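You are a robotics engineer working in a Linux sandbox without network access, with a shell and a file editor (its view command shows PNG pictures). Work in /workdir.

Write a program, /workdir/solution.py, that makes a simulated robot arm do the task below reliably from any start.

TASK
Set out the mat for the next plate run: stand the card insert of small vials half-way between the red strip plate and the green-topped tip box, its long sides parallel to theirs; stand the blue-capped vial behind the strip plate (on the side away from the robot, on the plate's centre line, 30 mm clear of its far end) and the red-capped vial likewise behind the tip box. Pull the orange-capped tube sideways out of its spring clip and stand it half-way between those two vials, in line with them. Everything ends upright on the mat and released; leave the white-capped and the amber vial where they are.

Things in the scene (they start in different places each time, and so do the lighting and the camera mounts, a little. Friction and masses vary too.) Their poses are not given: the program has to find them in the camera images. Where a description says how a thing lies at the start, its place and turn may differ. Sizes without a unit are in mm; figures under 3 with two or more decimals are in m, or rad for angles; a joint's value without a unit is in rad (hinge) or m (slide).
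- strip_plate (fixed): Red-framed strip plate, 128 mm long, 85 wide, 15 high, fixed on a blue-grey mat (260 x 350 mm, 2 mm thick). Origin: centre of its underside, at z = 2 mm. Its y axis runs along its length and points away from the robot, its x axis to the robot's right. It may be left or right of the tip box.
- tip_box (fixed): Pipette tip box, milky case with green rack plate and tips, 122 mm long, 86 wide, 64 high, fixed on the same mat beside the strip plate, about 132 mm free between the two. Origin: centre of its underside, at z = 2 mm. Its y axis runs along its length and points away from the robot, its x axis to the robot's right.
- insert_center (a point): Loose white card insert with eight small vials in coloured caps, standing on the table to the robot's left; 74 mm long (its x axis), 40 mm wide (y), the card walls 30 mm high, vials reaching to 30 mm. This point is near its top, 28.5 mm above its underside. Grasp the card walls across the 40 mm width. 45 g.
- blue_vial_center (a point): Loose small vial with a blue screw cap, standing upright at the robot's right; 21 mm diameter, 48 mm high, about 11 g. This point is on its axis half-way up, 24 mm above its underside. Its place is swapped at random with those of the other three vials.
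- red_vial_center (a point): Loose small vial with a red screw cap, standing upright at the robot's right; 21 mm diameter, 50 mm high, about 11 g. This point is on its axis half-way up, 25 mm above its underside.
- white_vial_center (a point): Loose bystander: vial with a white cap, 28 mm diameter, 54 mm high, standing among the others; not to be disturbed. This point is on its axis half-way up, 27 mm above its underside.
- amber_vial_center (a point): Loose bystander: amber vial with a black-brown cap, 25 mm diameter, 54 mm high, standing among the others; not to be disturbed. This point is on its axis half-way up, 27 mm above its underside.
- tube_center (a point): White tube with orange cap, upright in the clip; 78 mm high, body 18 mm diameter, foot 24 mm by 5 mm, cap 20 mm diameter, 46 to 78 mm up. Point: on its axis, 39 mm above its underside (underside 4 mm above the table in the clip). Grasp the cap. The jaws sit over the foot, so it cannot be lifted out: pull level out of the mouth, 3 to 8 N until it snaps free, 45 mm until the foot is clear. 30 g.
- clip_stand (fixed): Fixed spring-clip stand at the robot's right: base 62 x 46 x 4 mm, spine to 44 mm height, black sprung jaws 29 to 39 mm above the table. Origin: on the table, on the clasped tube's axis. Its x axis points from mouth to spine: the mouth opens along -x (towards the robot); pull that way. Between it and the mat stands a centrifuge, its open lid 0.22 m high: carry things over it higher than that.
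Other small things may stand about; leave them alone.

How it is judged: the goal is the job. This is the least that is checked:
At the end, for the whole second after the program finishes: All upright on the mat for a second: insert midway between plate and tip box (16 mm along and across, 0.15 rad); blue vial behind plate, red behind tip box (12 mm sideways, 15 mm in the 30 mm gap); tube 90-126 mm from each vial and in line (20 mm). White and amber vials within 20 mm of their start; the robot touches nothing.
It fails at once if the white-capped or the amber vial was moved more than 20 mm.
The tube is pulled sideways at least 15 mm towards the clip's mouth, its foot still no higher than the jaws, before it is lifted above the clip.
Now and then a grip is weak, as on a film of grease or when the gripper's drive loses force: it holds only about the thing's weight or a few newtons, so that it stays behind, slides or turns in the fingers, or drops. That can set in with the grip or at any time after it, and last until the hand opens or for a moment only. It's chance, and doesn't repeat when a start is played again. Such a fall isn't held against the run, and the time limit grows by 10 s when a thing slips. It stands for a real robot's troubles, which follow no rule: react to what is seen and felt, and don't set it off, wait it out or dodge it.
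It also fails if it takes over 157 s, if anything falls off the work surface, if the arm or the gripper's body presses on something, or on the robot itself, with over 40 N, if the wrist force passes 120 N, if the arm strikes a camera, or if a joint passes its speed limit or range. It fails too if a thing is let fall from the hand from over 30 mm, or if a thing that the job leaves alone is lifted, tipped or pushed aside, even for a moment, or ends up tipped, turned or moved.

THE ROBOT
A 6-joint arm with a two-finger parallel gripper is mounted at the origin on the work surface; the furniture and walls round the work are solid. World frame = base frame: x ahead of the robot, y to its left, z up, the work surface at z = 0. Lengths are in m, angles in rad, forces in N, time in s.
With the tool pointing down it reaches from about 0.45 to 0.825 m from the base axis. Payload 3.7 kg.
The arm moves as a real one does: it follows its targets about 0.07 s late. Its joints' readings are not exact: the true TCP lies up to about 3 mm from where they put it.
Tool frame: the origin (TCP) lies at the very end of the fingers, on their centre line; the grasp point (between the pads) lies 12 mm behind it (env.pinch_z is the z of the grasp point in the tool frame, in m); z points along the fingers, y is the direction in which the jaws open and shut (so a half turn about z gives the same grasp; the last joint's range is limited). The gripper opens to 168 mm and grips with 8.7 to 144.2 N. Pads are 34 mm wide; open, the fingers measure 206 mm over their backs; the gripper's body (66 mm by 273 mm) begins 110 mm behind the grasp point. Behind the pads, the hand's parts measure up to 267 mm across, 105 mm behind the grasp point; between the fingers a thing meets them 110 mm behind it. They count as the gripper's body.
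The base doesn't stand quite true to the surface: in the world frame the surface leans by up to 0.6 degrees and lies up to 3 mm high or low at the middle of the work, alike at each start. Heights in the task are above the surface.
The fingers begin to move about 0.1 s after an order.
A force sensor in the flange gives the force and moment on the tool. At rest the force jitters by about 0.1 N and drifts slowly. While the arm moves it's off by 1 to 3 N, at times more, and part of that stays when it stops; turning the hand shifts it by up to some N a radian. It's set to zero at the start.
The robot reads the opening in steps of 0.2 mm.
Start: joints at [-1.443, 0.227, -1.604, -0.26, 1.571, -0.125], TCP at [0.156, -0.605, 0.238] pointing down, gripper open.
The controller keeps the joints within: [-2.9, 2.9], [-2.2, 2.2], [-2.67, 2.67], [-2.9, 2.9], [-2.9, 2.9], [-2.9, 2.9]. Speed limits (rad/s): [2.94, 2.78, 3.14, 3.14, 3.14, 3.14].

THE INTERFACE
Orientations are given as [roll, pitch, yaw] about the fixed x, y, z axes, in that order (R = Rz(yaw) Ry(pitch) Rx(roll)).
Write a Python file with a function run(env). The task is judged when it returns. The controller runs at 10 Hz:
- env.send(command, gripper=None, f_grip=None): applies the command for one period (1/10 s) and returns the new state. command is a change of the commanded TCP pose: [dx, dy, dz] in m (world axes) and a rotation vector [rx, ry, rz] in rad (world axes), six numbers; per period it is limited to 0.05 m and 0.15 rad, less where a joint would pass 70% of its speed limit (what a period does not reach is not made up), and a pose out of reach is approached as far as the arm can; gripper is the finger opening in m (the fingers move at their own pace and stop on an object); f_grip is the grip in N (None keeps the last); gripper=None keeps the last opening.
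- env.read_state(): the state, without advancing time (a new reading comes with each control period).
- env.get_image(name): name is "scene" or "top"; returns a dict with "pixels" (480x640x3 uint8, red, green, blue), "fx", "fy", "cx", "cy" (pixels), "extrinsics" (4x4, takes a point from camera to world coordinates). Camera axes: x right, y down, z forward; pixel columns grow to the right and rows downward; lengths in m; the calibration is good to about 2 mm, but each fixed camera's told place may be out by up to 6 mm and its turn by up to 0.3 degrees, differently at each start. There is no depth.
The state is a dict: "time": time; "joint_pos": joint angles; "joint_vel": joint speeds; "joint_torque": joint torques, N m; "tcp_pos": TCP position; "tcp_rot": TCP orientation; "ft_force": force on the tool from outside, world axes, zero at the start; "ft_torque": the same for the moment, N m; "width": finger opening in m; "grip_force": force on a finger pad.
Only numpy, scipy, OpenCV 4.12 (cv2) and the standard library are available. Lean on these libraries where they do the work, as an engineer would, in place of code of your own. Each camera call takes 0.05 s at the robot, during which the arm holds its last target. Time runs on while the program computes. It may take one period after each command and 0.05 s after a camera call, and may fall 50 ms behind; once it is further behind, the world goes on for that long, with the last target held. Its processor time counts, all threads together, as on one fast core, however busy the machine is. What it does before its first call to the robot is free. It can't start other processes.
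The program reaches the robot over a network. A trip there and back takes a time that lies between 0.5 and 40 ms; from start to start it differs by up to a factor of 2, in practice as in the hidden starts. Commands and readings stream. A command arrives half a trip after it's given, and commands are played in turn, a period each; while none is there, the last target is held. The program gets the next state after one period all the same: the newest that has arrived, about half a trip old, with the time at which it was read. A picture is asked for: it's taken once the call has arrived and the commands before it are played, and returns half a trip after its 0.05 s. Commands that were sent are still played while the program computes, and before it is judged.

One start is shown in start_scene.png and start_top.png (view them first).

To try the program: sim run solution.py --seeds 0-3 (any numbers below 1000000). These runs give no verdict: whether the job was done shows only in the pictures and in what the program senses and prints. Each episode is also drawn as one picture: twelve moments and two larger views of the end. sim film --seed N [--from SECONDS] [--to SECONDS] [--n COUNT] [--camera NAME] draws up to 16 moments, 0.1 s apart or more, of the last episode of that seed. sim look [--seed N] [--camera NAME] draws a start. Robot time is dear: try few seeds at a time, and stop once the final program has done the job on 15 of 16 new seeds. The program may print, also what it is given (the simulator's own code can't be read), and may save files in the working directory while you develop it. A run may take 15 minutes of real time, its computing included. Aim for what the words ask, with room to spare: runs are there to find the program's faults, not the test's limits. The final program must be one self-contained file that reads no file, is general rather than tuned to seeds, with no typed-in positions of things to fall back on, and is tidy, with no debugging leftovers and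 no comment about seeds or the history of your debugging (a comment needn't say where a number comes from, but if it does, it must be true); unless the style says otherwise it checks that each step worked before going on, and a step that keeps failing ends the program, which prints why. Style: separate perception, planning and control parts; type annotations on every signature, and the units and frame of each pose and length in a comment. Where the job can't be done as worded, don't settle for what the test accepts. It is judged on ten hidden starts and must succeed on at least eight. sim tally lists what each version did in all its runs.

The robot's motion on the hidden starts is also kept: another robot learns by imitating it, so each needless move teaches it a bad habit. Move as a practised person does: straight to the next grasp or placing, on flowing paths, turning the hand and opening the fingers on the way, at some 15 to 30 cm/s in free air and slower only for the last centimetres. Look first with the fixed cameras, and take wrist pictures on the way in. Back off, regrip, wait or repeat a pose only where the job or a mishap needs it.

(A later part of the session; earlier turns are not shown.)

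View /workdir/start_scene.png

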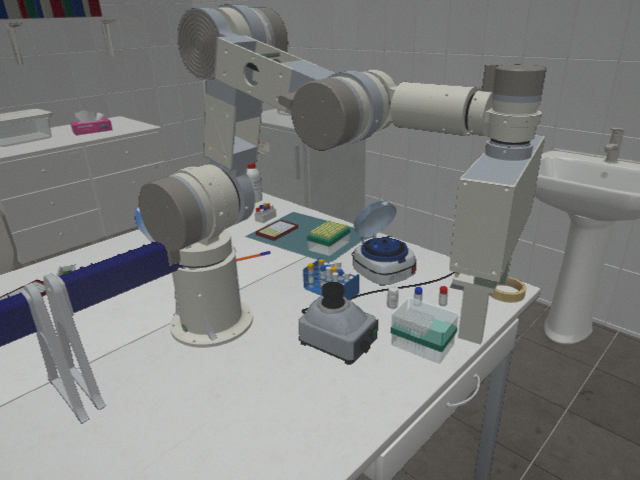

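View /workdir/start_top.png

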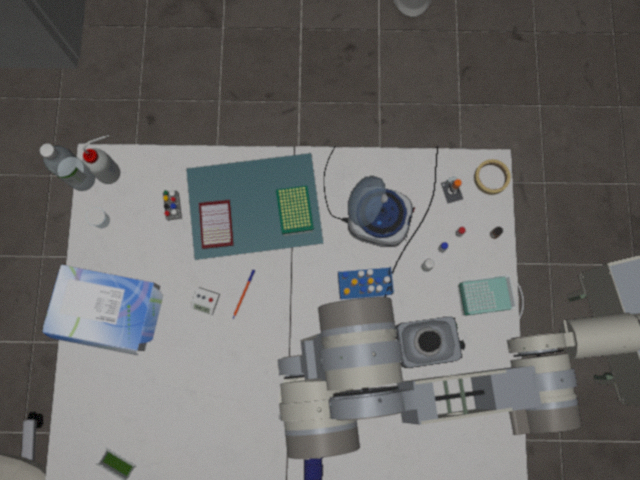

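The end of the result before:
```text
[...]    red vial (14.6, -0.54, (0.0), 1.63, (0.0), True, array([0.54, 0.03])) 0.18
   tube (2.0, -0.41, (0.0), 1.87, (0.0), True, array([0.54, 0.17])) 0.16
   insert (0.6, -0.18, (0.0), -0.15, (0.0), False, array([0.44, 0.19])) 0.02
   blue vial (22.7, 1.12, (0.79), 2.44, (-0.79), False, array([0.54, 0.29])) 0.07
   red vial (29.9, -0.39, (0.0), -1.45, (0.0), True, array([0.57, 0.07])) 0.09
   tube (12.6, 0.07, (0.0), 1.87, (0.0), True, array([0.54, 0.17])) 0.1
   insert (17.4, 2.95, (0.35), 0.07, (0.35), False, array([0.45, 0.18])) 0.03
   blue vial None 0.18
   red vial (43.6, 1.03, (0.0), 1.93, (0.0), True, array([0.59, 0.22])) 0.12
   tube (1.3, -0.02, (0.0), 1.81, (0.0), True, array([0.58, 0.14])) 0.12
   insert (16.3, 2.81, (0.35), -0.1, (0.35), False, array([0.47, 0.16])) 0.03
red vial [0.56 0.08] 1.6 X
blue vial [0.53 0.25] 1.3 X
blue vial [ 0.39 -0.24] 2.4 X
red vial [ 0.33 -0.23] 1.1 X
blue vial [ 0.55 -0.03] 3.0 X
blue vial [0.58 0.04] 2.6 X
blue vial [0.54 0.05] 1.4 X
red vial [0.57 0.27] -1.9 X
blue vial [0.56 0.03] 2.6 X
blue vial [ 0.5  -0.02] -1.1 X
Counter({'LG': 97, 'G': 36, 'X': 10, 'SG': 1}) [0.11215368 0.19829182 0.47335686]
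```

```bash
cd /workdir; cat > harness.py <<'E'


# ---- dev harness
import pickle as _pk
_run=run
class _Env:
    def __init__(s,e): s.e=e;s.log=[];s.ims=[];s.g=None;s.f=None;s.n=0;s.grips=0;s.open=0;s.plan=None
    def read_state(s): return s.e.read_state()
    def send(s,c,g=None,f=None):
        if g==0.0: s.grips+=1;s.n=0
        s.n+=1
        s.g=s.g if g is None else g; s.f=s.f if f is None else f
        if s.plan is None:
            r=np.random.default_rng(int(s.ims[0][1]['extrinsics'][0,3]*1e6)+FAULT);s.plan={}
            if FAULT: s.plan={int(r.choice([1,2])):('drop',int(r.choice([9,11,13,40,42]))),int(r.choice([5,6,7])):(str(r.choice(['drop','weak'])),int(r.choice([6,10,12,22])))};print(s.plan)
        k,n=s.plan.get(s.grips,('',0));gg=s.g
        if k=='drop' and s.g==0 and n<=s.n<n+3: gg=s.w+.004
        elif s.log: s.w=s.log[-1][3]['width']
        st=s.e.send(c,gg,f)
        if k=='weak' and s.n>=n: st=dict(st,grip_force=st['grip_force']*.4)
        s.log.append((np.array(c),s.g,s.f,st));return st
    def get_image(s,n):
        im=s.e.get_image(n);s.ims.append((n,im,s.e.read_state()));return im
_pt=plan_transfer
def plan_transfer(kind,spot,*a):
    p=_pt(kind,spot,*a);print(' ',kind.name,spot.xy.round(3),'lying' if spot.lying else '',p and 'cost %.1f pick %.2f/%.2f place %.2f/%.2f %s'%(p.cost,p.pick.yaw,p.pick.tilt,p.place.yaw,p.place.tilt,'lay' if p.goal.lying else ''));return p
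_jr=Job.run
def _jrun(s):
    _jr(s);print({k.name:((s.spots[k].xy-g.xy)*1e3).round(1).tolist() for k,g in s.goals.items()},round(float(wrap(s.spots[INSERT].yaw-s.goals[INSERT].yaw,np.pi)),3))
Job.run=_jrun
def run(env):
    e=_Env(env)
    try: _run(e)
    finally:
        key=int(e.ims[0][1]['extrinsics'][0,3]*1e6);print('key',key,'weak',[round(st['time'],1) for i,(c,g,f,st) in enumerate(e.log) if g==0 and .2<st['grip_force']<.75*f and e.log[i-1][3]['grip_force']>.75*f])
        _pk.dump((e.log,e.ims),open('data/%s%d.pkl'%('f' if FAULT else 'r',key),'wb'))
E
mk(){ cat solution.py harness.py > $1; echo "FAULT=$2" >> $1; }; mk dev.py 0; mk devf.py 1; sim run dev.py --seeds 5,6,10,11; sim run devf.py --seeds 20-23
```

```text
seed 5: ran (39.28 s, 0.12 s of it while the program computed)
  peaks (forces smoothed over 0.04 s; joint_speed as a share of its limit): {'wrist_N': 14.64, 'joint_speed': 0.41}
  printed:
      red vial [ 0.49  -0.358]  cost 0.8 pick -1.22/0.00 place -0.35/0.00 
      blue vial [ 0.333 -0.346]  cost 1.8 pick 0.35/0.00 place 0.17/0.00 
      insert [0.542 0.441]  cost 18.9 pick -0.48/0.50 place -0.09/0.50 
      tube [ 0.554 -0.312]  cost 2.0 pick 1.36/0.00 place 1.40/0.00 
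    {'blue vial': [0.1, -0.0], 'red vial': [0.1, -1.3], 'insert': [2.3, 1.6], 'tube': [0.4, 0.6]} 0.006
    Done: everything was seen in its place.
    key 80375 weak []
seed 6: ran (40.07 s, 0.1 s of it while the program computed)
  peaks (forces smoothed over 0.04 s; joint_speed as a share of its limit): {'wrist_N': 10.95, 'joint_speed': 0.57}
  printed:
      blue vial [ 0.478 -0.392]  cost 0.8 pick -1.22/0.00 place -0.17/0.00 
      red vial [ 0.482 -0.313]  cost 1.8 pick 0.52/0.00 place 0.17/0.00 
      insert [0.575 0.418]  cost 10.0 pick -0.18/-0.50 place -0.03/-0.50 
      tube [ 0.59  -0.291]  cost 1.9 pick -1.34/0.00 place -1.40/0.00 
    {'blue vial': [-4.9, 0.6], 'red vial': [0.4, -0.8], 'insert': [2.1, 1.5], 'tube': [-0.1, 2.1]} -0.017
    Done: everything was seen in its place.
    key 88274 weak []
seed 10: ran (41.62 s, 0.25 s of it while the program computed)
  peaks (forces smoothed over 0.04 s; joint_speed as a share of its limit): {'wrist_N': 12.0, 'joint_speed': 0.38}
  printed:
      blue vial [ 0.459 -0.335]  cost 7.5 pick -1.22/0.00 place 0.35/0.00 
      red vial [ 0.387 -0.273]  cost 1.8 pick 1.22/0.00 place -0.00/0.00 
      insert [0.54  0.451]  cost 15.5 pick 2.85/0.35 place -0.10/0.35 
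      tube [ 0.545 -0.372]  cost 2.1 pick 1.44/0.00 place 1.40/0.00 
    {'blue vial': [1.6, 0.9], 'red vial': [0.8, 1.9], 'insert': [4.5, 3.0], 'tube': [1.7, -0.1]} -0.026
    Done: everything was seen in its place.
    key 94315 weak []
seed 11: ran (40.02 s, 0.14 s of it while the program computed)
  peaks (forces smoothed over 0.04 s; joint_speed as a share of its limit): {'wrist_N': 12.35, 'joint_speed': 0.45}
  printed:
      blue vial [ 0.494 -0.451]  cost 3.2 pick 0.35/0.00 place -0.00/0.00 
      red vial [ 0.331 -0.263]  cost 11.4 pick 0.17/0.00 place 0.17/0.00 
      insert [0.56  0.419]  cost 2.0 pick 0.18/-0.20 place -0.15/-0.20 
      tube [ 0.554 -0.354]  cost 2.1 pick 1.42/0.00 place 1.40/0.00 
    {'blue vial': [-2.5, 1.4], 'red vial': [-0.7, 1.8], 'insert': [1.5, 2.6], 'tube': [0.2, -0.2]} -0.014
    Done: everything was seen in its place.
    key 82736 weak []
seed 5 drawn, picture: /workdir/pics/film_33_5.png
seed 6 drawn, picture: /workdir/pics/film_33_6.png
seed 10 drawn, picture: /workdir/pics/film_33_10.png
seed 11 drawn, picture: /workdir/pics/film_33_11.png
4 run
seed 20: ran (45.53 s, 0.25 s of it while the program computed)
  peaks (forces smoothed over 0.04 s; joint_speed as a share of its limit): {'wrist_N': 23.73, 'joint_speed': 0.43}
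  printed:
      red vial [ 0.399 -0.306]  cost 3.5 pick -1.57/0.00 place 0.35/0.00 
    {2: ('drop', 13), 5: ('drop', 10)}
      blue vial [ 0.346 -0.264]  cost 1.1 pick 0.17/0.00 place 0.17/0.00 
    13.3 s: the grip on the blue vial is weak; renewing it
      insert [0.499 0.43 ]  cost 0.5 pick 0.43/0.00 place 0.02/0.00 
      tube [ 0.586 -0.368]  cost 1.9 pick 1.38/0.00 place 1.40/0.00 
      tube [0.571 0.144]  cost 0.0 pick 1.40/0.00 place 1.40/0.00 
    {'blue vial': [-0.3, 1.5], 'red vial': [-1.8, -0.2], 'insert': [2.0, 0.9], 'tube': [0.2, 0.5]} 0.003
    Done: everything was seen in its place.
    key 111753 weak [13.3]
seed 21: ran (44.09 s, 0.37 s of it while the program computed)
  peaks (forces smoothed over 0.04 s; joint_speed as a share of its limit): {'wrist_N': 14.89, 'joint_speed': 0.43}
  printed:
      red vial [ 0.389 -0.339]  cost 9.0 pick -1.22/0.00 place 0.35/0.00 
    {1: ('drop', 11), 7: ('drop', 10)}
    5.9 s: the red vial slipped out of the fingers
      red vial [ 0.39  -0.335]  cost 8.8 pick -0.87/0.00 place 0.35/0.00 
      blue vial [ 0.469 -0.322]  cost 1.1 pick 0.35/0.00 place 0.00/0.00 
      insert [0.52  0.457]  cost 3.1 pick -0.23/-0.20 place -0.13/-0.20 
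      tube [ 0.569 -0.36 ]  cost 2.1 pick 1.38/0.00 place 1.40/0.00 
    {'blue vial': [1.4, 2.7], 'red vial': [1.6, 1.8], 'insert': [3.7, 2.5], 'tube': [0.7, 1.7]} -0.012
    Done: everything was seen in its place.
    key 105289 weak []
seed 22: ran (38.62 s, 0.44 s of it while the program computed)
  peaks (forces smoothed over 0.04 s; joint_speed as a share of its limit): {'wrist_N': 17.55, 'joint_speed': 0.4}
  printed:
      red vial [ 0.443 -0.408]  cost 8.6 pick -0.87/0.00 place 0.35/0.00 
    {1: ('drop', 42), 6: ('drop', 22)}
      blue vial [ 0.371 -0.272]  cost 1.0 pick 0.35/0.00 place 0.17/0.00 
      insert [0.515 0.364]  cost 0.2 pick 0.01/0.00 place 0.04/0.00 
    20.5 s: the grip on the insert is weak; renewing it
      tube [ 0.575 -0.353]  cost 1.9 pick 1.35/0.00 place 1.40/0.00 
    {'blue vial': [0.4, 1.9], 'red vial': [0.6, 0.2], 'insert': [1.8, 1.7], 'tube': [0.7, 0.4]} 0.003
    Done: everything was seen in its place.
    key 107861 weak [20.5]
seed 23: ran (51.91 s, 0.47 s of it while the program computed)
  peaks (forces smoothed over 0.04 s; joint_speed as a share of its limit): {'wrist_N': 20.72, 'joint_speed': 0.5}
  printed:
      red vial [ 0.484 -0.462]  cost 1.0 pick -0.70/0.00 place -0.17/0.00 
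    {1: ('drop', 42), 6: ('drop', 22)}
    8.8 s: the red vial slipped out of the fingers
      red vial [0.593 0.229] lying cost 3.1 pick 1.95/-0.96 place 0.52/0.61 
      blue vial [ 0.459 -0.329]  cost 13.2 pick 0.87/0.00 place 0.52/0.00 
      insert [0.561 0.414]  cost 7.1 pick -0.25/0.50 place -0.13/0.50 
      tube [ 0.543 -0.374]  cost 2.0 pick -1.59/0.00 place -1.57/0.00 
    {'blue vial': [3.0, -1.0], 'red vial': [0.1, -0.3], 'insert': [1.9, 2.5], 'tube': [1.9, -0.6]} 0.01
    Done: everything was seen in its place.
    key 89760 weak [45.4]
seed 20 drawn, picture: /workdir/pics/film_37_20.png
seed 21 drawn, picture: /workdir/pics/film_37_21.png
seed 22 drawn, picture: /workdir/pics/film_37_22.png
seed 23 drawn, picture: /workdir/pics/film_37_23.png
4 run
```

```bash
cd /workdir; sim film --seed 6 --from 20.5 --to 26.5 --n 6 --camera scene; sed -i "s/\[9,11,13,40,42\]/[14,15,16,36,38]/; s/int(r.choice(\[5,6,7\])):(str(r.choice(\['drop','weak'\])),int(r.choice(\[6,10,12,22\])))/int(r.choice([5,6])):('drop',int(r.choice([12,24,26,46])))/; s/n<=s.n<n+3: gg=s.w+.004/n<=s.n<n+4: gg=s.w+.008/" harness.py; cat solution.py harness.py > devf.py; echo FAULT=2 >> devf.py; sim run devf.py --seeds 24-29; python3 - <<'E'
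import pickle,numpy as np
log,_=pickle.load(open('data/r88274.pkl','rb'))
for c,g,f,s in log:
    if 23.5<s['time']<26: print(round(s['time'],1),s['joint_pos'].round(2),s['joint_torque'].round(1))
E
```

```text
picture: /workdir/pics/part_0_6.png
seed 24: ran (59.48 s, 0.24 s of it while the program computed)
  peaks (forces smoothed over 0.04 s; joint_speed as a share of its limit): {'wrist_N': 20.24, 'joint_speed': 0.46}
  printed:
      blue vial [ 0.461 -0.319]  cost 3.0 pick -1.22/0.00 place 0.35/0.00 
    {1: ('drop', 14), 6: ('drop', 46)}
    6.3 s: the blue vial slipped out of the fingers
      blue vial [ 0.441 -0.268] lying cost 10.3 pick -1.35/0.00 place -1.51/0.00 lay
    12.1 s: the grip on the blue vial is weak; renewing it
      blue vial [0.599 0.036] lying cost 0.9 pick -1.51/-0.96 place -0.17/0.61 
      red vial [ 0.379 -0.263]  cost 2.1 pick 0.70/0.00 place 0.17/0.00 
      insert [0.497 0.455]  cost 7.0 pick -0.36/-0.20 place -0.01/-0.20 
      tube [ 0.566 -0.365]  cost 1.9 pick 1.36/0.00 place 1.40/0.00 
    {'blue vial': [-3.0, 0.3], 'red vial': [-1.1, -0.7], 'insert': [3.2, 0.9], 'tube': [-0.5, 0.6]} 0.001
    Done: everything was seen in its place.
    key 105022 weak [12.1]
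seed 25: ran (82.73 s, 0.45 s of it while the program computed)
  peaks (forces smoothed over 0.04 s; joint_speed as a share of its limit): {'wrist_N': 15.78, 'joint_speed': 0.47}
  printed:
      blue vial [ 0.38  -0.402]  cost 16.9 pick -2.79/0.00 place -2.62/0.00 
    {2: ('drop', 36), 5: ('drop', 26)}
      red vial [ 0.329 -0.331]  cost 2.1 pick -2.62/0.00 place -0.17/0.00 
    17.2 s: the red vial slipped out of the fingers
      red vial [0.585 0.344] lying cost 3.4 pick 1.31/-0.61 place -0.52/0.96 
      insert [0.553 0.424]  cost 1.3 pick 0.45/0.00 place -0.01/0.00 
      tube [ 0.529 -0.38 ]  cost 2.1 pick -1.55/0.00 place -1.57/0.00 
    45.0 s: the tube slipped out of the fingers
      red vial [0.526 0.242]  cost 1.7 pick 0.00/0.00 place 0.00/0.00 
      tube [ 0.388 -0.459] lying cost 7.5 pick 0.90/0.00 place 1.81/0.00 lay
      tube [0.554 0.135] lying cost 3.8 pick -1.33/-0.61 place -0.70/0.96 
    {'blue vial': [-2.1, -0.5], 'red vial': [0.5, 0.3], 'insert': [3.5, 0.9], 'tube': [4.5, 0.3]} -0.003
    Done: everything was seen in its place.
    key 88110 weak []
seed 26: ran (66.89 s, 0.42 s of it while the program computed)
  peaks (forces smoothed over 0.04 s; joint_speed as a share of its limit): {'wrist_N': 19.04, 'joint_speed': 0.47}
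  printed:
      red vial [ 0.35  -0.306]  cost 4.5 pick -1.40/0.00 place 0.35/0.00 
    {2: ('drop', 38), 5: ('drop', 12)}
      blue vial [ 0.443 -0.295]  cost 1.0 pick 0.35/0.00 place 0.17/0.00 
    17.1 s: the blue vial slipped out of the fingers
      blue vial [0.617 0.369] lying cost 21.5 pick -0.60/0.00 place 2.05/0.00 lay
      blue vial [0.559 0.291] lying cost 1.7 pick 2.05/-0.79 place -0.35/0.79 
      insert [0.589 0.414]  cost 8.2 pick 0.06/-0.20 place 0.04/-0.20 
    44.7 s: the insert slipped out of the fingers
      insert [0.573 0.398]  cost 1.9 pick -0.00/-0.20 place 0.04/-0.20 
      tube [ 0.559 -0.335]  cost 1.9 pick 1.39/0.00 place 1.40/0.00 
    {'blue vial': [-1.0, 0.8], 'red vial': [1.3, 0.8], 'insert': [2.0, 1.1], 'tube': [0.5, 1.0]} -0.001
    Done: everything was seen in its place.
    key 83994 weak [6.0]
seed 27: ran (12.63 s, 0.12 s of it while the program computed)
  peaks (forces smoothed over 0.04 s; joint_speed as a share of its limit): {'wrist_N': 2.82, 'joint_speed': 0.24}
  printed:
      blue vial [ 0.495 -0.438]  cost 0.9 pick -0.87/0.00 place -0.17/0.00 
    {1: ('drop', 15), 6: ('drop', 24)}
    6.3 s: the blue vial slipped out of the fingers
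    Stopped: the blue vial is nowhere to be seen.
    key 92000 weak []
seed 28: ran (54.54 s, 0.37 s of it while the program computed)
  peaks (forces smoothed over 0.04 s; joint_speed as a share of its limit): {'wrist_N': 18.42, 'joint_speed': 0.48}
  printed:
      red vial [ 0.38  -0.342]  cost 1.8 pick -1.22/0.00 place -0.35/0.00 
    {1: ('drop', 16), 6: ('drop', 24)}
    6.4 s: the red vial slipped out of the fingers
      red vial [ 0.455 -0.304] lying cost 22.7 pick -0.09/0.00 place -1.15/0.00 lay
      red vial [0.603 0.269] lying cost 2.5 pick -1.15/0.79 place 2.44/-0.79 
      blue vial [ 0.386 -0.262]  cost 6.8 pick 1.75/0.00 place 0.17/0.00 
      insert [0.503 0.459]  cost 2.9 pick -0.25/-0.20 place -0.12/-0.20 
    46.0 s: the grip on the insert is weak; renewing it
    50.7 s: the insert slipped out of the fingers
    Stopped: the insert is nowhere to be seen upright.
    key 77240 weak [46.0]
seed 29: ran (70.59 s, 0.3 s of it while the program computed)
  peaks (forces smoothed over 0.04 s; joint_speed as a share of its limit): {'wrist_N': 16.04, 'joint_speed': 0.41}
  printed:
      red vial [ 0.466 -0.33 ]  cost 0.8 pick -1.22/0.00 place -0.17/0.00 
    {1: ('drop', 14), 5: ('drop', 12)}
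    6.4 s: the red vial slipped out of the fingers
      red vial [ 0.496 -0.338] lying cost 8.1 pick -0.77/0.00 place -1.15/0.00 lay
      red vial [0.548 0.245] lying cost 2.6 pick -1.15/0.96 place 2.44/-0.61 
      blue vial [ 0.378 -0.277]  cost 15.1 pick 1.40/0.00 place 0.52/0.00 
      insert [0.537 0.445]  cost 0.9 pick 0.28/0.00 place -0.07/0.00 
    46.3 s: the insert slipped out of the fingers
      insert [0.562 0.442]  cost 1.1 pick 0.65/0.00 place -0.07/0.00 
      tube [ 0.558 -0.331]  cost 2.1 pick 1.48/0.00 place 1.40/0.00 
    61.0 s: the grip on the tube is weak; renewing it
    {'blue vial': [1.1, 0.6], 'red vial': [-1.6, 3.0], 'insert': [-0.0, 1.9], 'tube': [0.5, -1.1]} 0.003
    Done: everything was seen in its place.
    key 105024 weak [60.0]
seed 24 drawn, picture: /workdir/pics/film_43_24.png
seed 25 drawn, picture: /workdir/pics/film_43_25.png
seed 26 drawn, picture: /workdir/pics/film_43_26.png
seed 27 drawn, picture: /workdir/pics/film_43_27.png
seed 28 drawn, picture: /workdir/pics/film_43_28.png
seed 29 drawn, picture: /workdir/pics/film_43_29.png
6 run
23.5 [ 0.69  0.68 -1.88 -1.33  1.19  0.81] [  0.  -84.3  23.3  -8.2  -1.1   0.2]
23.6 [ 0.69  0.61 -1.88 -1.26  1.19  0.81] [  0.1 -25.6  28.8  -7.8  -1.1   0.2]
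23.7 [ 0.69  0.56 -1.88 -1.21  1.19  0.81] [ -7.  -23.2  15.1  -8.1  -0.8  -0.4]
23.8 [ 0.69  0.52 -1.9  -1.19  1.19  0.8 ] [-14.5 -66.1   4.6  -8.6  -1.   -0.3]
23.9 [ 0.67  0.47 -1.96 -1.21  1.2   0.78] [-13.8 -76.9  11.3 -11.8  -1.   -0.4]
24.0 [ 0.65  0.41 -2.04 -1.25  1.21  0.75] [-11.7 -58.   15.1 -11.3  -0.9  -0.5]
24.1 [ 0.62  0.35 -2.14 -1.3   1.23  0.7 ] [ -6.9 -33.6  21.1 -10.7  -0.7  -0.3]
24.2 [ 0.58  0.3  -2.24 -1.37  1.25  0.64] [ -6.8 -30.7  20.4 -10.6  -0.6  -0.4]
24.3 [ 0.54  0.26 -2.33 -1.43  1.28  0.58] [ -7.5 -19.2  19.1 -10.8  -0.5  -0.3]
24.4 [ 0.5   0.23 -2.42 -1.51  1.31  0.52] [ -7.1   8.3  18.1 -10.9  -0.4  -0.3]
24.5 [ 0.45  0.22 -2.51 -1.62  1.34  0.45] [ -2.5  64.9  19.  -11.1  -0.2  -0.2]
24.6 [ 0.4   0.27 -2.57 -1.75  1.36  0.4 ] [ 11.7  96.1  24.1 -10.7   0.   -0.2]
24.7 [ 0.37  0.38 -2.61 -1.9   1.38  0.37] [ 15.9  64.1  22.  -10.3   0.1  -0.2]
24.8 [ 0.36  0.53 -2.61 -2.05  1.38  0.35] [ 13.1 -43.6  21.9  -9.8  -0.   -0.2]
24.9 [ 0.36  0.66 -2.6  -2.15  1.39  0.35] [   5.1 -126.7   11.2  -10.5   -0.4   -0.3]
25.0 [ 0.36  0.75 -2.58 -2.22  1.39  0.35] [   3.3 -103.4    7.3  -10.6   -0.3   -0.3]
25.1 [ 0.36  0.81 -2.56 -2.26  1.39  0.35] [  3.3 -71.9   5.7 -10.4  -0.3  -0.4]
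25.2 [ 0.36  0.84 -2.55 -2.29  1.39  0.35] [  3.2 -40.    6.1 -10.4  -0.3  -0.2]
25.3 [ 0.36  0.87 -2.54 -2.32  1.39  0.35] [  3.2 -31.3   5.8 -10.5  -0.3  -0.3]
25.4 [ 0.36  0.91 -2.53 -2.34  1.39  0.35] [  3.3 -35.9   5.3 -10.6  -0.3  -0.3]
25.5 [ 0.36  0.94 -2.52 -2.36  1.39  0.35] [  3.8 -48.5   4.2 -10.7  -0.2  -0.3]
25.6 [ 0.36  0.97 -2.51 -2.38  1.39  0.35] [  3.7 -63.6   2.6 -10.6  -0.2  -0.3]
25.7 [ 0.36  0.98 -2.51 -2.38  1.39  0.35] [  3.3 -52.3   3.3 -10.7  -0.3  -0.3]
25.8 [ 0.36  0.99 -2.5  -2.39  1.39  0.35] [  3.2 -39.1   3.5 -10.6  -0.3  -0.3]
25.9 [ 0.36  0.99 -2.5  -2.39  1.39  0.35] [  3.2 -39.7   3.3 -10.6  -0.2  -0.3]
```

View /workdir/pics/part_0_6.png

View /workdir/pics/film_43_27.png

View /workdir/pics/film_43_28.png

View /workdir/pics/film_43_25.png

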